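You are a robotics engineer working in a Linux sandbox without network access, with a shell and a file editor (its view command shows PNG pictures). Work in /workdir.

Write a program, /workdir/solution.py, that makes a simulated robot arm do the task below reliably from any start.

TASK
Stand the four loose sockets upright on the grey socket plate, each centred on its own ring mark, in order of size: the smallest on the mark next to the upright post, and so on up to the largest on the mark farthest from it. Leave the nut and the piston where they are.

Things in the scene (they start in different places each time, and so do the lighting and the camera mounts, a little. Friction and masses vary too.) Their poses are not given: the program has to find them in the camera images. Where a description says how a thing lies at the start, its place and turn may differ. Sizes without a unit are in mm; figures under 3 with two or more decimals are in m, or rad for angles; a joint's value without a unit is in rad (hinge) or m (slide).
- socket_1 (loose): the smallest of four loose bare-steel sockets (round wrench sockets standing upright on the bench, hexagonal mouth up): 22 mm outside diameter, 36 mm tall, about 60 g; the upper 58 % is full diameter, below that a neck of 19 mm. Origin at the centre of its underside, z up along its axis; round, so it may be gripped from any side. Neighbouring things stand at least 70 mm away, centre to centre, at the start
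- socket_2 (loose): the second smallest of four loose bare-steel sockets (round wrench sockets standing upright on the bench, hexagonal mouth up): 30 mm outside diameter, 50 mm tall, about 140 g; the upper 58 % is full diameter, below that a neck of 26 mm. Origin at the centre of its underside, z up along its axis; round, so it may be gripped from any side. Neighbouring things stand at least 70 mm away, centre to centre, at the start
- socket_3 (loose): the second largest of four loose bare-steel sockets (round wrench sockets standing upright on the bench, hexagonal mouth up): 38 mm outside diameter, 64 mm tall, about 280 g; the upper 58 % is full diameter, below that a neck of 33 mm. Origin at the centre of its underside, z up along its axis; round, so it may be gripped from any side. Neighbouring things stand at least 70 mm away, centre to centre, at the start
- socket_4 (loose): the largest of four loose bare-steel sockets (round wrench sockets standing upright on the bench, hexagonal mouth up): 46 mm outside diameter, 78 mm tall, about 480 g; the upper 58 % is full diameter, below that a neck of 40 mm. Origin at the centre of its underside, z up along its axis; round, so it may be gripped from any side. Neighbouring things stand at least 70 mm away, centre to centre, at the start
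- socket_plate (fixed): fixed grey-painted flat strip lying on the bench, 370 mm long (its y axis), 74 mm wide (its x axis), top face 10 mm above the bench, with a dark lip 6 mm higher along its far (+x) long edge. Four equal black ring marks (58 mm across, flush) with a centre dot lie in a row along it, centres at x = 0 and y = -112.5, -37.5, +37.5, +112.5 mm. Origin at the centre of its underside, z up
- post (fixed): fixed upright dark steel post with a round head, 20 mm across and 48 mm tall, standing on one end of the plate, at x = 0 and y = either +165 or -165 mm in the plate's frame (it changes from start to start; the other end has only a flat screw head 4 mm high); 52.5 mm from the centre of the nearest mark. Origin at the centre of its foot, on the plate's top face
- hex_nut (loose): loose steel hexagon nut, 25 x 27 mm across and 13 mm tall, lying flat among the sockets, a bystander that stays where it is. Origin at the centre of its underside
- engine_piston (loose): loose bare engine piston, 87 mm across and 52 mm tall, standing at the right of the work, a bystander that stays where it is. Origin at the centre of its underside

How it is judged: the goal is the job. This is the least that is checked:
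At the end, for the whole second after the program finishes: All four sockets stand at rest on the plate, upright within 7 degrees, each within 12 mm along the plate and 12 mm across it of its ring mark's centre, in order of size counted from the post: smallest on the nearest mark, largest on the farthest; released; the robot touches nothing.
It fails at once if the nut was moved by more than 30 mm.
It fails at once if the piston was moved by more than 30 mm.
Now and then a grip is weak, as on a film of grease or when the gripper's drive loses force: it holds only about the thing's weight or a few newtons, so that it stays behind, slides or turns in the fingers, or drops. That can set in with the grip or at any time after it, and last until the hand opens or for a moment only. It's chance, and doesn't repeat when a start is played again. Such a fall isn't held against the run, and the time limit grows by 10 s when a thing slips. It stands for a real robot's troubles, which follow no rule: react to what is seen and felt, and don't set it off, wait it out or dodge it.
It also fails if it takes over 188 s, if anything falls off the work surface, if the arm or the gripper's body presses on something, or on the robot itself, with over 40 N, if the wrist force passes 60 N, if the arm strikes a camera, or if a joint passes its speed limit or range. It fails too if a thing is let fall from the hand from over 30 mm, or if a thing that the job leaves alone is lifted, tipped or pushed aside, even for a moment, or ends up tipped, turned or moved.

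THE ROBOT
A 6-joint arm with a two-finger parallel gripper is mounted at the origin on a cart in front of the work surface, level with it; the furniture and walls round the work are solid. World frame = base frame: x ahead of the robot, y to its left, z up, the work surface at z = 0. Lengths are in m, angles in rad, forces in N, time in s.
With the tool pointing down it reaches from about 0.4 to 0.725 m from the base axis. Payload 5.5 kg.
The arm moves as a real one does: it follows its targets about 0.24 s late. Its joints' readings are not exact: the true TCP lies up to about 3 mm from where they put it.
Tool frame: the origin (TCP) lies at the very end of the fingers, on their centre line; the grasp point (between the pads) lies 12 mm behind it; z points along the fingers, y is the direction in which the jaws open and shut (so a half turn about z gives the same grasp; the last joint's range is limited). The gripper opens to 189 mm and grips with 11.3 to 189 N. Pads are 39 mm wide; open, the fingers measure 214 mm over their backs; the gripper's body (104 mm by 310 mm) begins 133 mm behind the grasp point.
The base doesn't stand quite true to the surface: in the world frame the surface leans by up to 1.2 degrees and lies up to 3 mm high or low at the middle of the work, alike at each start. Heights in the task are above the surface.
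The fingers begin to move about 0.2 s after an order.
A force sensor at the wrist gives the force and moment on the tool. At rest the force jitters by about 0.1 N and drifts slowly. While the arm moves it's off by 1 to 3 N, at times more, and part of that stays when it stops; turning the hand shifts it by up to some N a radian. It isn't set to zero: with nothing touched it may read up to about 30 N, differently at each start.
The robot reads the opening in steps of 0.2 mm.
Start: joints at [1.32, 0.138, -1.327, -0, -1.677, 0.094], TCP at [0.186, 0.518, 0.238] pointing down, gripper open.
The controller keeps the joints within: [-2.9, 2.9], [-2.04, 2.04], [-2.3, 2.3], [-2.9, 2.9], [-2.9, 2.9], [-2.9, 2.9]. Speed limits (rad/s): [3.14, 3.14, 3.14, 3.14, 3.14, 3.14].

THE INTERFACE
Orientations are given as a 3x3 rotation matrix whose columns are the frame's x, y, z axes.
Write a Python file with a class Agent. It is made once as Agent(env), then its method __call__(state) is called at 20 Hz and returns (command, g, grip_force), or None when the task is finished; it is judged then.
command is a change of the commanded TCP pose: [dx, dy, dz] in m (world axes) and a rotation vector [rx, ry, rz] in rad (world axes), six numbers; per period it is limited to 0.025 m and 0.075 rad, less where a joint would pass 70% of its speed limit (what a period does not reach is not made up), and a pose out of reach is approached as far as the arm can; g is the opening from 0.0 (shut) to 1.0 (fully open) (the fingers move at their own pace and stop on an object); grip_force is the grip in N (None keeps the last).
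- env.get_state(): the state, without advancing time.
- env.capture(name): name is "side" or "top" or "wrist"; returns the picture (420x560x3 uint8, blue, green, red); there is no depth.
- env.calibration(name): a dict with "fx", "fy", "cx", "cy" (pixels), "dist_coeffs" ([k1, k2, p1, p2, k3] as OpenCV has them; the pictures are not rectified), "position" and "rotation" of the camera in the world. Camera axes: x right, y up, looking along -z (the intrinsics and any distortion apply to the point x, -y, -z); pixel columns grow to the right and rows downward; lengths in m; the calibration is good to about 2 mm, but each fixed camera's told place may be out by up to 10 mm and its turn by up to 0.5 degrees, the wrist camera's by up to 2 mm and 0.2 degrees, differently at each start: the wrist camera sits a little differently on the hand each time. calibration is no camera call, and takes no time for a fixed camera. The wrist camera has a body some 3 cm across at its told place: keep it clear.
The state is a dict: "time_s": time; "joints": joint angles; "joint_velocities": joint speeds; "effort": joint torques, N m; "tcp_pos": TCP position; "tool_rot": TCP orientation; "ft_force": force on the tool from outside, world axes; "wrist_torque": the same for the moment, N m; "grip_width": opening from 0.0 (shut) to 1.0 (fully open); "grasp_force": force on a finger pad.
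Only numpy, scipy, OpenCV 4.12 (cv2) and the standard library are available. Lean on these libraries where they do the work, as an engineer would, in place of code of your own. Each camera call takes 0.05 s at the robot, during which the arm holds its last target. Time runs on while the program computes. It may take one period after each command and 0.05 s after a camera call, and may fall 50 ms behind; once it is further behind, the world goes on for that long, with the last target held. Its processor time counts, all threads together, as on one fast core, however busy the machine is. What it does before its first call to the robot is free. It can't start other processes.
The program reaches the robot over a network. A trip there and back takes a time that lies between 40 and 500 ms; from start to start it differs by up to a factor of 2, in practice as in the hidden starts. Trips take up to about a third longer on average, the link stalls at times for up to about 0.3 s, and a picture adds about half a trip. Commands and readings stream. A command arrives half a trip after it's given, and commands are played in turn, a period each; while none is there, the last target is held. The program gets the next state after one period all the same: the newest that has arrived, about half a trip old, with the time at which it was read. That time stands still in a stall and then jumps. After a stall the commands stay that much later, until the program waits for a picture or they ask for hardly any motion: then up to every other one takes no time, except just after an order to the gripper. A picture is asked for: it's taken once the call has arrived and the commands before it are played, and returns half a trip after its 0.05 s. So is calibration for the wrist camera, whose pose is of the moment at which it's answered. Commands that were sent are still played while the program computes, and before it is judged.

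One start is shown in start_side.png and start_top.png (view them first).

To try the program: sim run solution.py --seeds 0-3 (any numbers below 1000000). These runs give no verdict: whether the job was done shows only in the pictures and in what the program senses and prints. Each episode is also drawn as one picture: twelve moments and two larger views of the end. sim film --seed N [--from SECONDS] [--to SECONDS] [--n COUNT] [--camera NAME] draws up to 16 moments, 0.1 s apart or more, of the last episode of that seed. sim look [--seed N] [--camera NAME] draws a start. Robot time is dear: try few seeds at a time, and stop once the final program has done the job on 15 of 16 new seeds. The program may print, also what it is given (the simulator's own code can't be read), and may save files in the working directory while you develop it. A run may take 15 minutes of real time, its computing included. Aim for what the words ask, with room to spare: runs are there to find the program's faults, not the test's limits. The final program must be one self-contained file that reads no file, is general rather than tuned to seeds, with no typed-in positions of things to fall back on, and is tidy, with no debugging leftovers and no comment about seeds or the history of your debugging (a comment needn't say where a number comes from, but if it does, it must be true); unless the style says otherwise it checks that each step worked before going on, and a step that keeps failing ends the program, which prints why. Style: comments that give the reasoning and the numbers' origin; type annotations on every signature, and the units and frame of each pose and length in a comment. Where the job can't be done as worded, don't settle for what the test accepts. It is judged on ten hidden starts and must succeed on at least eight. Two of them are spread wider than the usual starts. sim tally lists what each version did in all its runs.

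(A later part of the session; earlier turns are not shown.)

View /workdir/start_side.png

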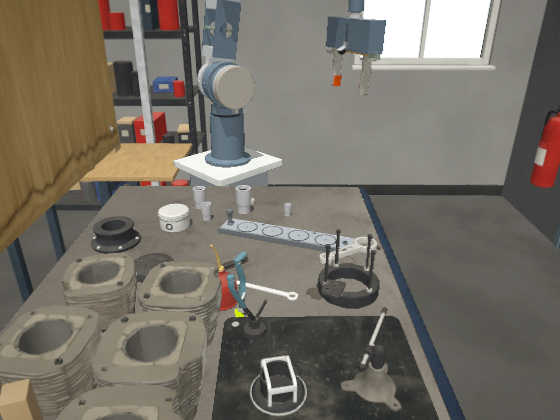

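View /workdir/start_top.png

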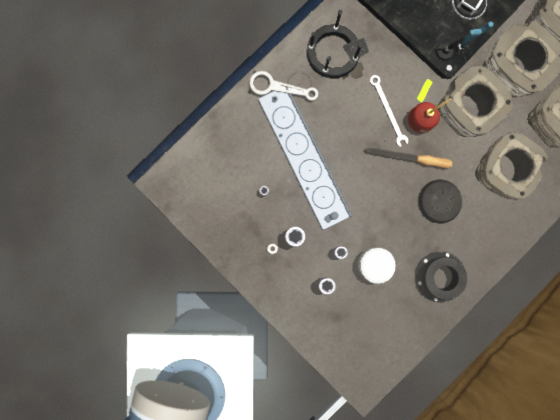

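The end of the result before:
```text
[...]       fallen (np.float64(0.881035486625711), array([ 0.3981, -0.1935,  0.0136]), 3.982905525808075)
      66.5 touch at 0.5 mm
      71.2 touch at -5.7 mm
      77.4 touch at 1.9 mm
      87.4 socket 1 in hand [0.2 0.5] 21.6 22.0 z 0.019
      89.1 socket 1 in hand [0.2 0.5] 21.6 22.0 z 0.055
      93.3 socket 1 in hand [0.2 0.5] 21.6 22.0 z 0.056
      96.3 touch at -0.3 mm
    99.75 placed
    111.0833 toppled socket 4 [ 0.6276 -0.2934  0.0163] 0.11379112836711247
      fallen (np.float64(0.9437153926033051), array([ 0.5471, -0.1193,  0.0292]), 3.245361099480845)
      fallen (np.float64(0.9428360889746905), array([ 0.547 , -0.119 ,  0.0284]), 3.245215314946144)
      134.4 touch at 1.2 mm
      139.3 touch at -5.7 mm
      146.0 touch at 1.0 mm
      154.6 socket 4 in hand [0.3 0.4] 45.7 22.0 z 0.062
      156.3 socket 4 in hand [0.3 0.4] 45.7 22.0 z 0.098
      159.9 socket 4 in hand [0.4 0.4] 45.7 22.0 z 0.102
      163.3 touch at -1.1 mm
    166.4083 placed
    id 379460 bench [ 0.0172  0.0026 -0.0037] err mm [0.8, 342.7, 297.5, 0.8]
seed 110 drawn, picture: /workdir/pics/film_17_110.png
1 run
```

```bash
cd /workdir; awk 'length>105{print FILENAME":"FNR": "length}' solution.py | wc -l; python3 -m pyflakes solution.py; sed -n '/^# -* moving/,$p' solution.py | head -330
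```

```bash
cd /workdir; sed -n '/^# -* moving/,$p' solution.py | tail -n +331; awk 'length>105{print FNR": "$0}' solution.py
```

```text
11
# ---------------------------------------------------------------------------- moving

PERIOD = 0.05  # s
FULL_OPENING = 0.189  # m
PAD_HALF_WIDTH = 0.0195  # m, along tool x
GRIP = 22.0  # N: over four times the heaviest socket's weight
FIRM_GRIP = 60.0  # N: to hold a socket level by one end
TRAVEL_SPEED = 0.40  # m/s at the peak, with the hand empty and high
NEAR_SPEED = 0.15  # m/s among the things: a socket that drops at this speed should stay upright
CREEP_SPEED = 0.005  # m/s while feeling for contact
# The arm measured 11 N/mm stiff, so this lead of the target over the last reading (m) presses
# with about 20 N at most, however long the link stalls.
CREEP_LEAD = 0.002
TURN_SPEED = 1.2  # rad/s at the peak
TOUCH_FORCE = 3.0  # N: above the sensor's error while creeping
BUMP_FORCE = 15.0  # N: above its error at speed


@dataclass(frozen=True)
class Pose:
    """A tool pose whose jaws move level."""

    position: Array  # m: the TCP
    yaw: float  # rad: direction of tool x, the camera's side of the hand
    tilt: float = 0.0  # rad: how far the fingers point from straight down towards yaw

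    @property
    def rotation(self) -> Array:
        """The tool's axes in the world, as columns."""
        return Rotation.from_euler("ZXY", [self.yaw, np.pi, self.tilt]).as_matrix()

    def raised(self, height: float) -> Pose:
        """The same pose, higher by height (m)."""
        return replace(self, position=self.position + up(height))

    def at_height(self, z: float) -> Pose:
        """The same pose with the TCP at world height z (m)."""
        return self.raised(z - self.position[2])

    def towards(self, other: Pose, share: float) -> Pose:
        """The pose a share (0..1) of the way to another."""
        return Pose(self.position + share * (other.position - self.position),
                    self.yaw + share * (other.yaw - self.yaw),
                    self.tilt + share * (other.tilt - self.tilt))


def hand_points(opening: float) -> Array:
    """Points (m, tool frame) on the fingers and the body's underside at an opening (m)."""
    # Distance from the tip and thickness (m); pictures show the fingers bowing out higher up.
    profile = ((0.0, 0.0125), (0.04, 0.0125), (0.052, 0.018), (0.065, 0.023), (0.1, 0.023))
    fingers = [(x, side * (opening / 2 + depth), -back) for back, thickness in profile
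               for x in np.linspace(-PAD_HALF_WIDTH, PAD_HALF_WIDTH, 5)
               for side in (-1, 1) for depth in (0.0, thickness)]
    body = [(x, y, -0.145) for x in (-0.052, 0.052) for y in np.linspace(-0.155, 0.155, 17)]
    return np.array(fingers + body)


def clearance(points: Array, columns: Array) -> float:
    """The least gap (m) between points (..., 3; m) and cylinders as Thing.columns gives them."""
    offsets = points.reshape(-1, 1, 3) - columns[:, :3]
    return float(np.maximum(span(offsets) - columns[:, 3], offsets[..., 2]).min())


def hand_clearance(pose: Pose, opening: float, columns: Array) -> float:
    """The least gap (m) between the hand at an opening (m) and the cylinders."""
    return clearance(pose.position + hand_points(opening) @ pose.rotation.T, columns)


def turns_about(position: Array, yaw: float) -> list[Pose]:
    """Upright poses at a TCP position (m), from a yaw (rad) out to a quarter turn either way."""
    return [Pose(position, yaw + np.radians(turn)) for turn in sorted(range(-90, 91, 5), key=abs)]


def roomiest(poses: list[Pose], opening: float, columns: Array) -> Pose:
    """The first pose that leaves the hand at an opening (m) an ample 14 mm, or else the most."""
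    return max(poses, key=lambda pose: min(hand_clearance(pose, opening, columns), 0.014))


def turning_poses(socket: Thing, foot: Array, yaw: float, mouth: float) -> tuple[Pose, Pose]:
    """The pose that grips a socket lying over foot (m) and the one that stands it there.

    It lies along yaw (rad), the mouth forwards (+1) or backwards (-1). The hand leans 45 degrees
    over the mouth, then as far the other way: a quarter turn with its body clear of the bench.
    """
    axis, half_pad = mouth * heading(yaw), PAD_HALF_WIDTH * np.sqrt(0.5)
    # The TCP's place (m) along the socket from its underside, and above its axis. One corner of
    # the pads stays 3 mm above the bench before the turn, the other 5 mm after it.
    along = max(0.75 * socket.height - half_pad, half_pad + 0.005)
    above = half_pad - min(socket.radius - 0.003, 0.012)
    return (Pose(foot + (along - socket.height / 2) * axis + up(socket.radius + above), yaw, -mouth * np.pi / 4),
            Pose(foot + up(along) - above * axis, yaw, mouth * np.pi / 4))


class Arm:
    """Motions, gripper and wrist camera, on top of the stream of pose changes."""

    def __init__(self, env: Any) -> None:
        self.env = env
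        camera = env.calibration("wrist")
        self.state = env.get_state()
        rotation = self.state["tool_rot"]
        # The camera's mount (m, tool frame) is fixed, which saves a network trip per picture.
        self.camera = {**camera, "rotation": rotation.T @ camera["rotation"],
                       "position": rotation.T @ (camera["position"] - self.state["tcp_pos"])}
        self.target = Pose(np.array(self.state["tcp_pos"]), azimuth(rotation[:, 0]))
        self.rotation = np.array(rotation)  # the tool's axes, as ordered so far
        self.opening = FULL_OPENING  # m, as ordered
        self.grip = GRIP  # N, as ordered

    @property
    def width(self) -> float:
        """The measured opening (m)."""
        return self.state["grip_width"] * FULL_OPENING

    def step(self, pose: Pose) -> Steps:
        """One period that takes the target to a pose close by."""
        turn = Rotation.from_matrix(pose.rotation @ self.rotation.T).as_rotvec()
        turn /= max(1.0, np.linalg.norm(turn) / (TURN_SPEED * PERIOD))
        self.rotation = Rotation.from_rotvec(turn).as_matrix() @ self.rotation
        change = np.r_[pose.position - self.target.position, turn]
        self.target = pose
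        yield change, self.opening / FULL_OPENING, self.grip

    def wait_for(self, done: Callable[[], bool], patience: float) -> Steps:
        """Hold still until a condition is met, for patience (s) at most; returns whether it was."""
        for _ in range(round(patience / PERIOD)):
            yield from self.step(self.target)
            if done():
                return True
        return False

    def move(self, goal: Pose, speed: float, holding: Optional[Thing] = None) -> Steps:
        """Go straight to a pose at a peak speed (m/s); fails on a bump or if the load is lost."""
        start, force = self.target, self.state["ft_force"]
        turn = np.hypot(goal.yaw - start.yaw, goal.tilt - start.tilt)
        length = np.linalg.norm(goal.position - start.position)
        # Half a cosine wave peaks at pi/2 times its mean speed; the root keeps it to 1.2 m/s^2.
        duration = max(np.pi / 2 * max(length / speed, turn / TURN_SPEED), 2 * np.sqrt(length))
        for phase in np.linspace(0, np.pi, int(duration / PERIOD) + 2)[1:]:
            yield from self.step(start.towards(goal, (1 - np.cos(phase)) / 2))
            if holding and not self.holds(holding):
                holding.foot = np.r_[self.state["tcp_pos"][:2], holding.foot[2]]
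                raise StepFailed("it slipped out of the fingers")
            if (force - self.state["ft_force"]) @ (goal.position - start.position) > BUMP_FORCE * length:
                yield from self.give_way()
                raise StepFailed("the hand bumped into something")

    def give_way(self) -> Steps:
        """Take the target, which runs ahead of the arm, back to where a contact was felt."""
        start, goal = self.target, replace(self.target, position=np.array(self.state["tcp_pos"]))
        periods = int(np.linalg.norm(goal.position - start.position) / 0.015) + 1
        for share in np.linspace(0, 1, periods + 1)[1:]:
            yield from self.step(start.towards(goal, share))

    def settle(self) -> Steps:
        """Wait until the arm rests at its target."""
        def arrived() -> bool:
            return (np.linalg.norm(self.state["tcp_pos"] - self.target.position) < 0.002
                    and np.abs(self.state["joint_velocities"]).max() < 0.01)

        if not (yield from self.wait_for(arrived, 2.5)):
            # The controller drops what it cannot reach, so its target is where the arm is.
            self.target = replace(self.target, position=np.array(self.state["tcp_pos"]))
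            self.rotation = np.array(self.state["tool_rot"])
            raise StepFailed("the arm did not reach its target")

    def creep_down(self, floor: float) -> Steps:
        """Sink until something bears the load or the TCP is at height floor (m)."""
        yield from self.settle()
        free, sag = self.state["ft_force"][2], self.target.position[2] - self.state["tcp_pos"][2]
        for _ in range(round(30 / PERIOD)):  # time enough for the tallest socket's height
            z = self.state["tcp_pos"][2] + sag
            if z < floor or self.state["ft_force"][2] - free > TOUCH_FORCE:
                break
            lower = self.target.position[2] - CREEP_SPEED * PERIOD
            yield from self.step(self.target.at_height(max(lower, z - CREEP_LEAD)))
        yield from self.give_way()

    def holds(self, socket: Thing) -> bool:
        """Whether the fingers stand as far apart as the socket is wide."""
        return 2 * NECK_SHARE * socket.radius - 0.002 < self.width < 2 * socket.radius + 0.003

    def close_on(self, socket: Thing, grip: float) -> Steps:
        """Grip with a force (N), closing at 40 mm/s so that the first finger only nudges it."""
        self.grip = grip
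        while self.opening > 2 * socket.radius - 0.002:
            self.opening -= 0.04 * PERIOD
            yield from self.step(self.target)
        self.opening = 0.0
        firm = yield from self.wait_for(lambda: self.state["grasp_force"] > 0.6 * grip, 1.5)
        if not self.holds(socket):
            raise StepFailed(f"the fingers stopped at {1000 * self.width:.0f} mm")
        if not firm:
            raise StepFailed("the grip is weak")

    def open_to(self, opening: float) -> Steps:
        """Set the fingers to an opening (m) and wait until they are there."""
        self.opening = opening
        if not (yield from self.wait_for(lambda: abs(self.width - opening) < 0.002, 3.0)):
            raise StepFailed("the fingers did not open")

    def look_at(self, point: Array, yaw: float, z: float) -> Steps:
        """Return a View from above a point (m), with the hand at a yaw (rad) and height z (m).

        From straight above, a wrong height does not shift what is seen.
        """
        position = point - Pose(point, yaw).rotation @ self.camera["position"]
        position[:2] *= np.clip(span(position), 0.39, 0.71) / span(position)  # the arm's reach
        self.opening = FULL_OPENING  # keeps the fingers out of the picture
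        yield from self.move(Pose(position, yaw).at_height(z), TRAVEL_SPEED)
        return (yield from self.look())

    def look(self) -> Steps:
        """Return a View from the wrist camera, once the arm is at rest."""
        yield from self.settle()
        picture = self.env.capture("wrist")
        self.state = self.env.get_state()
        position, rotation = self.state["tcp_pos"], self.state["tool_rot"]
        return View(picture, {**self.camera, "rotation": rotation @ self.camera["rotation"],
                              "position": position + rotation @ self.camera["position"]})


# ---------------------------------------------------------------------------- the job

SURVEY_Z = 0.20  # m, TCP height from which the whole plate fits into the wrist picture
CRUISE_Z = 0.125  # m, TCP height about 30 mm above the tallest socket on the plate
GRIP_DEPTH = 0.020  # m from the rim down to the fingertips: on the full diameter of every socket
LOW_LIFT = PLATE_TOP + GRIP_DEPTH + 0.006  # m: even slid to the fingertips, it clears the plate
HIGH_LIFT = 0.11  # m: over everything, when there is no way round
GRASP_PLAY = 0.016  # m of opening beyond the diameter: twice the error of camera plus arm
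SAFE_GAP = 0.007  # m between a finger and a neighbour: twice the error of their places
RELEASE_PLAY = 0.010  # m of opening beyond the diameter when letting go
HEIGHT_DOUBT = 0.006  # m: twice the error of a height found with the cameras
ON_MARK = 0.006  # m: half of what the task allows
ATTEMPTS = 5  # failures of one step after which the program gives up


class Agent:
    """Runs the job as one generator that is advanced once per period."""

    def __init__(self, env: Any) -> None:
        cv2.setNumThreads(1)  # the time of all threads counts
        self.env = env
        self.arm = Arm(env)
        self.plate: Plate
        self.bench: Array  # z = bench @ (x, y, 1), m
        self.things: list[Thing] = []
        self.marks: dict[Thing, Array] = {}  # each socket's mark, m
        self.pending: list[Thing] = []  # the sockets not yet seen on their marks
        self.start_places: Array  # m, where the sockets stood: known to be bare bench
        self.picked_at: Optional[Pose] = None  # while the fingers are closed
        self.steps = self.run()

    def __call__(self, state: dict[str, Any]) -> Optional[Command]:
        self.arm.state = state
        return next(self.steps, None)

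    def run(self) -> Steps:
        """Survey, then place sockets until a last look shows all four on their marks."""
        try:
            yield from self.persist("survey", self.survey)
            self.pending = list(self.marks)
            for _ in range(ATTEMPTS):
                while self.pending:
                    socket = min(self.pending, key=self.difficulty)
                    yield from self.persist(socket.name, lambda: self.attend_to(socket), socket)
                self.pending = yield from self.persist("last look", self.misplaced)
                if not self.pending:
                    print("Done: all four sockets stand on their marks.")
                    return
            raise StepFailed("the sockets do not stay on their marks")
        except StepFailed as failure:
            print(f"Giving up: {failure}.")

    def persist(self, name: str, step: Callable[[], Steps], socket: Optional[Thing] = None) -> Steps:
        """Repeat a step until it works, freeing the hand of the socket after each failure."""
        for _ in range(ATTEMPTS):
            try:
                return (yield from step())
            except StepFailed as failure:
                print(f"{self.arm.state['time_s']:.1f} s, {name}: {failure}.")
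            if socket:
                yield from self.free_hand(socket)
        raise StepFailed(f"{name} failed {ATTEMPTS} times")

    # Knowing where things are

    def survey(self) -> Steps:
        """Measure the plate, the post's end, the loose things and the bench's lean."""
        top = View(self.env.capture("top"), self.env.calibration("top"))
        rough = find_plate(top)
        self.things = find_loose_things(top, rough)
        sockets, parked = self.things[:len(SOCKET_SIZES)], self.arm.target
        # Four views at one yaw, so that the camera mount's error cancels in the heights:
        # two over the sockets and two over the plate (plate frame, m).
        views = []
        for x, y in ((-0.02, 0.07), (-0.02, -0.07), (-0.14, -0.09), (-0.14, 0.09)):
            views.append((yield from self.arm.look_at(rough.point(x, y), rough.yaw, SURVEY_Z)))
        try:
            self.plate = fit_plate(views[:2], rough)
            evidence = sum(end * post_evidence(view, self.plate.point(0.0, end * POST_Y))
                           for view in views[:2] for end in (-1, 1))
            if abs(evidence) < 0.4:
                raise StepFailed("the post cannot be told from the screw")
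        except StepFailed:
            yield from self.arm.move(parked, TRAVEL_SPEED)  # out of the top camera's sight
            raise
        end = np.sign(evidence)
        self.marks = dict(zip(sockets, self.plate.point(0.0, -end * MARK_Y)))

        # The top camera's error is nearly a pure shift, which the plate has just revealed.
        for thing in self.things:
            thing.foot[:2] += (self.plate.centre - rough.centre)[:2]
        feet = list(self.plate.point(0.0, MARK_Y) - up(PLATE_TOP))
        for socket in sockets:
            guess, taken = socket.foot + up(socket.height), self.obstacles(socket)
            rims = [(view, find_rim(view, socket.radius, guess, 0.015, taken)) for view in views]
            rims = [(view, rim) for view, rim in rims if rim is not None]
            if len(rims) > 1:
                socket.foot = triangulate(rims) - up(socket.height)
                feet.append(socket.foot)
        self.bench = fit_bench(np.array(feet))
        for thing in self.things:
            thing.foot = self.support(thing.foot)
        self.start_places = np.array([socket.foot for socket in sockets])
        self.things.append(Thing("post", *POST_SIZE, self.plate.point(0.0, end * POST_Y)))

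    def support(self, point: Array) -> Array:
        """The point (m) of the bench or the plate under a point (m)."""
        z = self.bench @ [*point[:2], 1] + (PLATE_TOP if self.plate.distance(point) < 0 else 0)
```

```text
        return np.r_[point[:2], z]

    def obstacles(self, socket: Thing) -> Array:
        """All things but this socket, as Thing.columns gives them."""
        return np.vstack([thing.columns() for thing in self.things if thing is not socket])

    def spot_upright(self, view: View, socket: Thing, guess: Array, within: float) -> bool:
        """Look for the socket standing within (m) of guess (m); if it is there, note its place."""
        for z in self.levels(guess, within):
            top = np.r_[guess[:2], z + socket.height]
            rim = find_rim(view, socket.radius, top, within, self.obstacles(socket))
            # Tools with socket-sized eyes lie out of reach, but so may the plate's far end.
            if rim is not None and (in_reach(rim) or self.plate.distance(rim) < 0):
                socket.foot, socket.lying = self.support(rim), None
                return True
        return False

    def spot_fallen(self, view: View, socket: Thing, guess: Array, within: float) -> bool:
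        """Look for the socket lying within (m) of guess (m); if it is there, note its pose."""
        best, best_match = None, 0.45  # on the plate, one flank may merge with its own shadow
        for z in self.levels(guess, within):
            # Colour is the surer cue, but not on the plate, which is as blue as the steel.
            on_plate = z > self.bench @ [*guess[:2], 1] + PLATE_TOP / 2
            cue, plate = (view, self.plate) if on_plate else (view.by_colour(), None)
            match, middle, angle = find_fallen(cue, socket, np.r_[guess[:2], z + socket.radius],
                                               within, self.obstacles(socket), plate)
            if match > best_match and (on_plate or match > 0.6):
                best, best_match = (self.support(middle), angle), match
        if best:
            socket.foot, socket.lying = best
        return best is not None

    def levels(self, guess: Array, within: float) -> list[float]:
        """Heights (m) that a thing within (m) of guess (m) may rest on, the likelier first."""
        z, outside = self.support(guess)[2], self.plate.distance(guess)
        return [z] if abs(outside) > within else [z, z + np.sign(outside) * PLATE_TOP]

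    def locate(self, socket: Thing) -> Steps:
        """Find the socket from straight above, searching outwards from where it was last known."""
        known = socket.foot
        aside = known + 0.05 * heading(self.plate.yaw)  # moves a shadow's edge off the mouth
        grid = [self.plate.point(x, y) for x in (-0.22, -0.08, 0.06) for y in (-0.21, -0.07, 0.07, 0.21)]
        for place in [known, aside] + sorted(grid, key=lambda point: span(point - known)):
            view = yield from self.arm.look_at(place, self.plate.yaw, CRUISE_Z)
            if span(place - known) < 0.06 and self.spot_upright(view, socket, known, 0.02):
                return
            for spot in (self.spot_upright, self.spot_fallen):
                # A second look rules out shadows, which move with the arm, and a rolling socket.
                if spot(view, socket, place, 0.11):
                    closer = yield from self.arm.look_at(socket.foot, self.plate.yaw + 0.3, CRUISE_Z)
                    if spot(closer, socket, socket.foot, 0.01):
                        return
        socket.foot = known
        raise StepFailed(f"{socket.name} is nowhere to be seen")

    def misplaced(self) -> Steps:
        """Return the sockets that are not seen standing on their marks."""
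        view = yield from self.arm.look_at(self.plate.centre, self.plate.yaw, SURVEY_Z)
        wrong = []
        for socket, mark in self.marks.items():
            if not self.on_mark(view, socket):
                yield from self.locate(socket)
                if socket.lying is not None or span(socket.foot - mark) > ON_MARK:
                    wrong.append(socket)
        return wrong

    def on_mark(self, view: View, socket: Thing) -> bool:
        """Whether a view shows the socket standing centred on its mark."""
        mark = self.marks[socket]
        return self.spot_upright(view, socket, mark, 0.02) and span(socket.foot - mark) < ON_MARK

    # Planning

    def low_route(self, socket: Thing, goal: Array) -> Optional[Array]:
        """The corner (m) of the shortest two-legged way round all things to goal (m), if any."""
        columns = self.obstacles(socket)
        # The fingers' corners sweep wider than the socket, but only tall things are in their way.
        tips = socket.foot[2] + LOW_LIFT + socket.height - GRIP_DEPTH
        corners = np.hypot(socket.radius + 0.0125, PAD_HALF_WIDTH)
        columns[:, 3] += np.where(columns[:, 2] > tips - 0.01, corners + 0.008, socket.radius + 0.015)
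        columns[:, 2] = np.inf  # nothing is passed over, lest the socket drop onto it
        middle = (socket.foot + goal) / 2
        turns = np.vstack([middle] + [middle + r * SPOKES[::4] for r in np.arange(0.02, 0.17, 0.02)])
        # A turn stays over the stretch of bench where the sockets stood, away from its edge.
        depth = max(self.plate.distance(place) for place in [socket.foot, *self.start_places])
        for turn in sorted(turns, key=lambda point: span(point - socket.foot) + span(point - goal)):
            way = np.vstack([np.linspace(socket.foot, turn, 40), np.linspace(turn, goal, 40)])
            if 0.39 < span(turn) < 0.72 and self.plate.distance(turn) < depth and clearance(way, columns) > 0:
                return turn
        return None

    def difficulty(self, socket: Thing) -> tuple[bool, bool, float]:
        """Sort key: hemmed-in sockets wait for their neighbours to go; else the nearest is first."""
        return (self.hemmed_in(socket), self.low_route(socket, self.marks[socket]) is None,
                self.plate.distance(socket.foot))

    def hemmed_in(self, socket: Thing) -> bool:
        """Whether the open fingers lack room beside the socket."""
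        opening = 2 * socket.radius + GRASP_PLAY
        return hand_clearance(self.grasp_pose(socket), opening, self.obstacles(socket)) < SAFE_GAP

    def grasp_pose(self, socket: Thing) -> Pose:
        """The pose that takes a socket from above: by the top if it stands, so it hangs upright."""
        opening, columns = 2 * socket.radius + GRASP_PLAY, self.obstacles(socket)
        if socket.lying is None:
            return roomiest(turns_about(socket.foot + up(socket.height - GRIP_DEPTH), self.plate.yaw),
                            opening, columns)
        # Across a fallen one, with the tips past its axis, as near its middle as there is room.
        tips = socket.foot + up(max(socket.radius - 0.008, HEIGHT_DOUBT))
        return roomiest([Pose(tips + share * socket.height * heading(socket.lying),
                              facing_out(socket.lying, socket.foot))
                         for share in (0.05, 0.2, -0.1, 0.35, -0.3, 0.5, -0.5)], opening, columns)

    # Handling

    def attend_to(self, socket: Thing) -> Steps:
        """Bring a socket from wherever it is to its mark; strike it off once it is seen there."""
        mark = self.support(self.marks[socket])
        yield from self.locate(socket)
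        if self.hemmed_in(socket) and not all(map(self.hemmed_in, self.pending)):
            return
        if socket.lying is not None and self.plate.distance(socket.foot) < socket.radius:
            # Only against the bench is its outline clear enough to tell mouth from neck.
            yield from self.lay_in_the_open(socket)
            yield from self.withdraw()
            yield from self.locate(socket)
        if socket.lying is not None:
            yield from self.lay_in_the_open(socket)
            yield from self.stand_up(socket)
            yield from self.locate(socket)
            if socket.lying is not None:
                raise StepFailed("it fell over again")
        if span(socket.foot - mark) > ON_MARK / 2:
            yield from self.carry(socket, mark)
            if not self.on_mark((yield from self.arm.look_at(mark, self.plate.yaw, CRUISE_Z)), socket):
                raise StepFailed("it does not stand on its mark")
        self.pending.remove(socket)

    def carry(self, socket: Thing, mark: Array) -> Steps:
        """Move a standing socket to a mark (m), checking the hold after the lift and on arrival."""
        arm, grasp, turn = self.arm, self.grasp_pose(socket), self.low_route(socket, mark)
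        yield from self.pick(socket, grasp, GRIP)
        held = yield from self.rim_in_hand(socket)
        # The same camera saw the mark and the rim, so its error drops out of their difference.
        goal = roomiest(turns_about(mark + up(socket.height - GRIP_DEPTH), self.plate.yaw),
                        2 * socket.radius + RELEASE_PLAY, self.obstacles(socket))
        goal = replace(goal, position=goal.position - goal.rotation @ [*held[:2], 0])
        z = goal.position[2] - PLATE_TOP + (HIGH_LIFT if turn is None else LOW_LIFT)

        yield from arm.move(grasp.raised(LOW_LIFT), NEAR_SPEED, socket)
        if (yield from self.has_slid(socket, held)):
            raise StepFailed("it slid in the fingers")
        if turn is None:
            yield from arm.move(grasp.at_height(z), NEAR_SPEED, socket)
        elif span(turn - (socket.foot + mark) / 2) > 0.001:
            yield from arm.move(Pose(turn, goal.yaw).at_height(z), NEAR_SPEED, socket)
        yield from arm.move(goal.at_height(z), NEAR_SPEED, socket)
        socket.foot, self.picked_at = mark, goal  # from here on, the mark is the place to let go
        slid = yield from self.has_slid(socket, held)
        yield from self.set_down(socket, goal, HEIGHT_DOUBT + (GRIP_DEPTH if slid else 0.0))
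        yield from self.withdraw()

    def pick(self, socket: Thing, grasp: Pose, grip: float) -> Steps:
        """Come down on the socket from above and grip it with a force (N)."""
        arm, columns = self.arm, self.obstacles(socket)
        # In a tight spot the fingers give up some of their play, down to 3 mm a side.
        opening = 2 * socket.radius + GRASP_PLAY
        opening -= 2 * np.clip(SAFE_GAP - hand_clearance(grasp, opening, columns), 0, 0.005)
        # Where they might land on the plate, its lip or a neighbour, they feel their way down.
        safe = grasp
        if socket.lying is not None and self.plate.distance(grasp.position) < opening / 2 + 0.03:
            safe = grasp.at_height(max(grasp.position[2], self.plate.centre[2] + LIP_HEIGHT + HEIGHT_DOUBT))
        while hand_clearance(safe.raised(-0.002), opening, columns) < SAFE_GAP / 2:
            safe = safe.raised(0.002)

        arm.opening = opening
        yield from arm.move(grasp.at_height(CRUISE_Z), TRAVEL_SPEED)
        yield from arm.open_to(opening)
        yield from arm.move(safe, NEAR_SPEED)
        yield from arm.settle()
        if safe is not grasp:
            yield from arm.creep_down(grasp.position[2])
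            if arm.target.position[2] > grasp.position[2] + 0.008:
                raise StepFailed("the fingers landed on something")
        self.picked_at = arm.target
        yield from arm.close_on(socket, grip)

    def rim_in_hand(self, socket: Thing) -> Steps:
        """Return the centre (m, tool frame) of the held socket's rim, taken at the grip's depth."""
        view = yield from self.arm.look()
        tcp = self.arm.state["tcp_pos"]
        rim = find_rim(view, socket.radius, tcp + up(GRIP_DEPTH), 0.012, self.obstacles(socket))
        if rim is None:
            raise StepFailed("it is not seen upright between the fingers")
        return self.arm.state["tool_rot"].T @ (rim - tcp)

    def has_slid(self, socket: Thing, held: Array) -> Steps:
        """Return whether the rim has left the place (m, tool frame) where it was gripped."""
        # The camera looks at it 20 degrees aslant, so 1.5 mm sideways means 4 mm down.
        return bool(span((yield from self.rim_in_hand(socket)) - held) > 0.0015)

    def set_down(self, socket: Thing, pose: Pose, doubt: float) -> Steps:
        """Lower the socket by feel, starting doubt (m) above the expected pose, and let go."""
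        yield from self.arm.move(pose.raised(doubt), NEAR_SPEED, socket)
        yield from self.arm.creep_down(pose.position[2] - HEIGHT_DOUBT)
        yield from self.arm.open_to(2 * socket.radius + RELEASE_PLAY)
        self.picked_at = None

    def withdraw(self) -> Steps:
        """Rise clear of all things and point the fingers down."""
        yield from self.arm.move(self.arm.target.at_height(max(CRUISE_Z, self.arm.target.position[2])), TRAVEL_SPEED)
        yield from self.arm.move(replace(self.arm.target, tilt=0.0), TRAVEL_SPEED)

    def free_hand(self, socket: Thing) -> Steps:
        """After a failure, put back a socket that is still held, and rise with an empty hand."""
        arm, home = self.arm, self.picked_at
        if home and np.linalg.norm(arm.target.position - home.position) < HEIGHT_DOUBT:
            yield from arm.open_to(max(arm.width, 2 * socket.radius) + RELEASE_PLAY)
        elif home and arm.holds(socket):
            try:
                if span(arm.target.position - home.position) > 0.005:
                    above = home.raised(HIGH_LIFT)
                    yield from arm.move(arm.target.at_height(above.position[2]), NEAR_SPEED, socket)
                    yield from arm.move(above, NEAR_SPEED, socket)
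                yield from self.set_down(socket, home, HEIGHT_DOUBT + GRIP_DEPTH)
            except StepFailed:
                if arm.holds(socket):
                    raise
        self.picked_at = None
        yield from self.withdraw()

    def lay_in_the_open(self, socket: Thing) -> Steps:
        """Lay a fallen socket on the bench where there is room to stand it up."""
        arm = self.arm
        yield from self.pick(socket, self.grasp_pose(socket), FIRM_GRIP)
        grasp = arm.target
        mouth = np.sign(np.cos(grasp.yaw - socket.lying))  # +1 if the mouth points along tool x
        foot, yaw = self.turning_place(socket, mouth)
        turn = Rotation.from_euler("z", yaw - grasp.yaw)
        laid = Pose(foot + turn.apply(grasp.position - socket.foot), yaw)
        # It swings round as it goes, so it stays low only with its own length of room all the way.
        gap = span(np.linspace(socket.foot, foot, 40)[:, None] - self.obstacles(socket)[:, :3])
        lift = LOW_LIFT if (gap - self.obstacles(socket)[:, 3]).min() > socket.height + SAFE_GAP else HIGH_LIFT
        yield from arm.move(grasp.raised(lift), NEAR_SPEED, socket)
        yield from arm.move(laid.raised(lift), NEAR_SPEED, socket)
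        socket.foot, socket.lying, self.picked_at = foot, socket.lying + yaw - grasp.yaw, laid
        yield from self.set_down(socket, laid, HEIGHT_DOUBT)

    def stand_up(self, socket: Thing) -> Steps:
        """Grip the socket that lies between the open fingers aslant, and turn it upright."""
        arm = self.arm
        mouth = np.sign(np.cos(arm.target.yaw - socket.lying))
        slanted, upright = turning_poses(socket, socket.foot, arm.target.yaw, mouth)
        # The fingers stay on both sides of it while the hand leans, so it cannot roll off.
        yield from arm.move(slanted.raised(0.004), NEAR_SPEED)
        yield from arm.creep_down(slanted.position[2])
        self.picked_at = arm.target
        yield from arm.close_on(socket, FIRM_GRIP)
        z = upright.position[2] + socket.radius + 0.01  # its lower edge swings through below
        yield from arm.move(slanted.at_height(z), NEAR_SPEED, socket)
        yield from arm.move(upright.at_height(z), NEAR_SPEED, socket)
        self.picked_at = upright
        yield from self.set_down(socket, upright, HEIGHT_DOUBT)
        yield from self.withdraw()

    def turning_place(self, socket: Thing, mouth: float) -> tuple[Array, float]:
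        """The bench point (m) and yaw (rad) with the most room for the hand to lean both ways.

        The hand leans about at right angles to the arm, which keeps the wrist within reach
        at 0.40 to 0.59 m from the base.
        """
        columns, opening = self.obstacles(socket), 2 * socket.radius + RELEASE_PLAY

        def merit(choice: tuple[Array, float]) -> float:
            foot, yaw = choice
            room = min(hand_clearance(pose, opening, columns) for pose in turning_poses(socket, foot, yaw, mouth))
            around = min(clearance(foot, columns), self.plate.distance(foot)) - socket.radius - 0.025
            return min(room, around, 0.025, span(foot) - 0.40, 0.59 - span(foot)) - 0.02 * span(foot - socket.foot)

        feet = [self.support(a + share * (b - a)) for a in self.start_places for b in self.start_places
                for share in (0.2, 0.4)]
        return max(((foot, azimuth(foot) + side * turn) for foot in feet
                    for side in (-1, 1) for turn in np.radians([75, 90, 105])), key=merit)
383:     if contrast < 0.3 or not 0.26 < fill < 0.55 or span(blob - centre).max() > 1.22 * np.sqrt(fill) * radius:
400:         pieces += [np.linspace(-0.4, 0.4, 16)[:, None] * socket.height * axis + share * socket.radius * side
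406:         pieces.append(end * socket.height / 2 * axis + radius * (np.cos(arc) * side + np.sin(arc) * bulge))
419:         slopes = np.abs([patch.sample(patch.slope, points + step * normals) for step in (0, -0.001, 0.001)])
562:     return (Pose(foot + (along - socket.height / 2) * axis + up(socket.radius + above), yaw, -mouth * np.pi / 4),
890:             if 0.39 < span(turn) < 0.72 and self.plate.distance(turn) < depth and clearance(way, columns) > 0:
974:             safe = grasp.at_height(max(grasp.position[2], self.plate.centre[2] + LIP_HEIGHT + HEIGHT_DOUBT))
1013:         yield from self.arm.move(self.arm.target.at_height(max(CRUISE_Z, self.arm.target.position[2])), TRAVEL_SPEED)
1045:         lift = LOW_LIFT if (gap - self.obstacles(socket)[:, 3]).min() > socket.height + SAFE_GAP else HIGH_LIFT
1078:             room = min(hand_clearance(pose, opening, columns) for pose in turning_poses(socket, foot, yaw, mouth))
1080:             return min(room, around, 0.025, span(foot) - 0.40, 0.59 - span(foot)) - 0.02 * span(foot - socket.foot)
```

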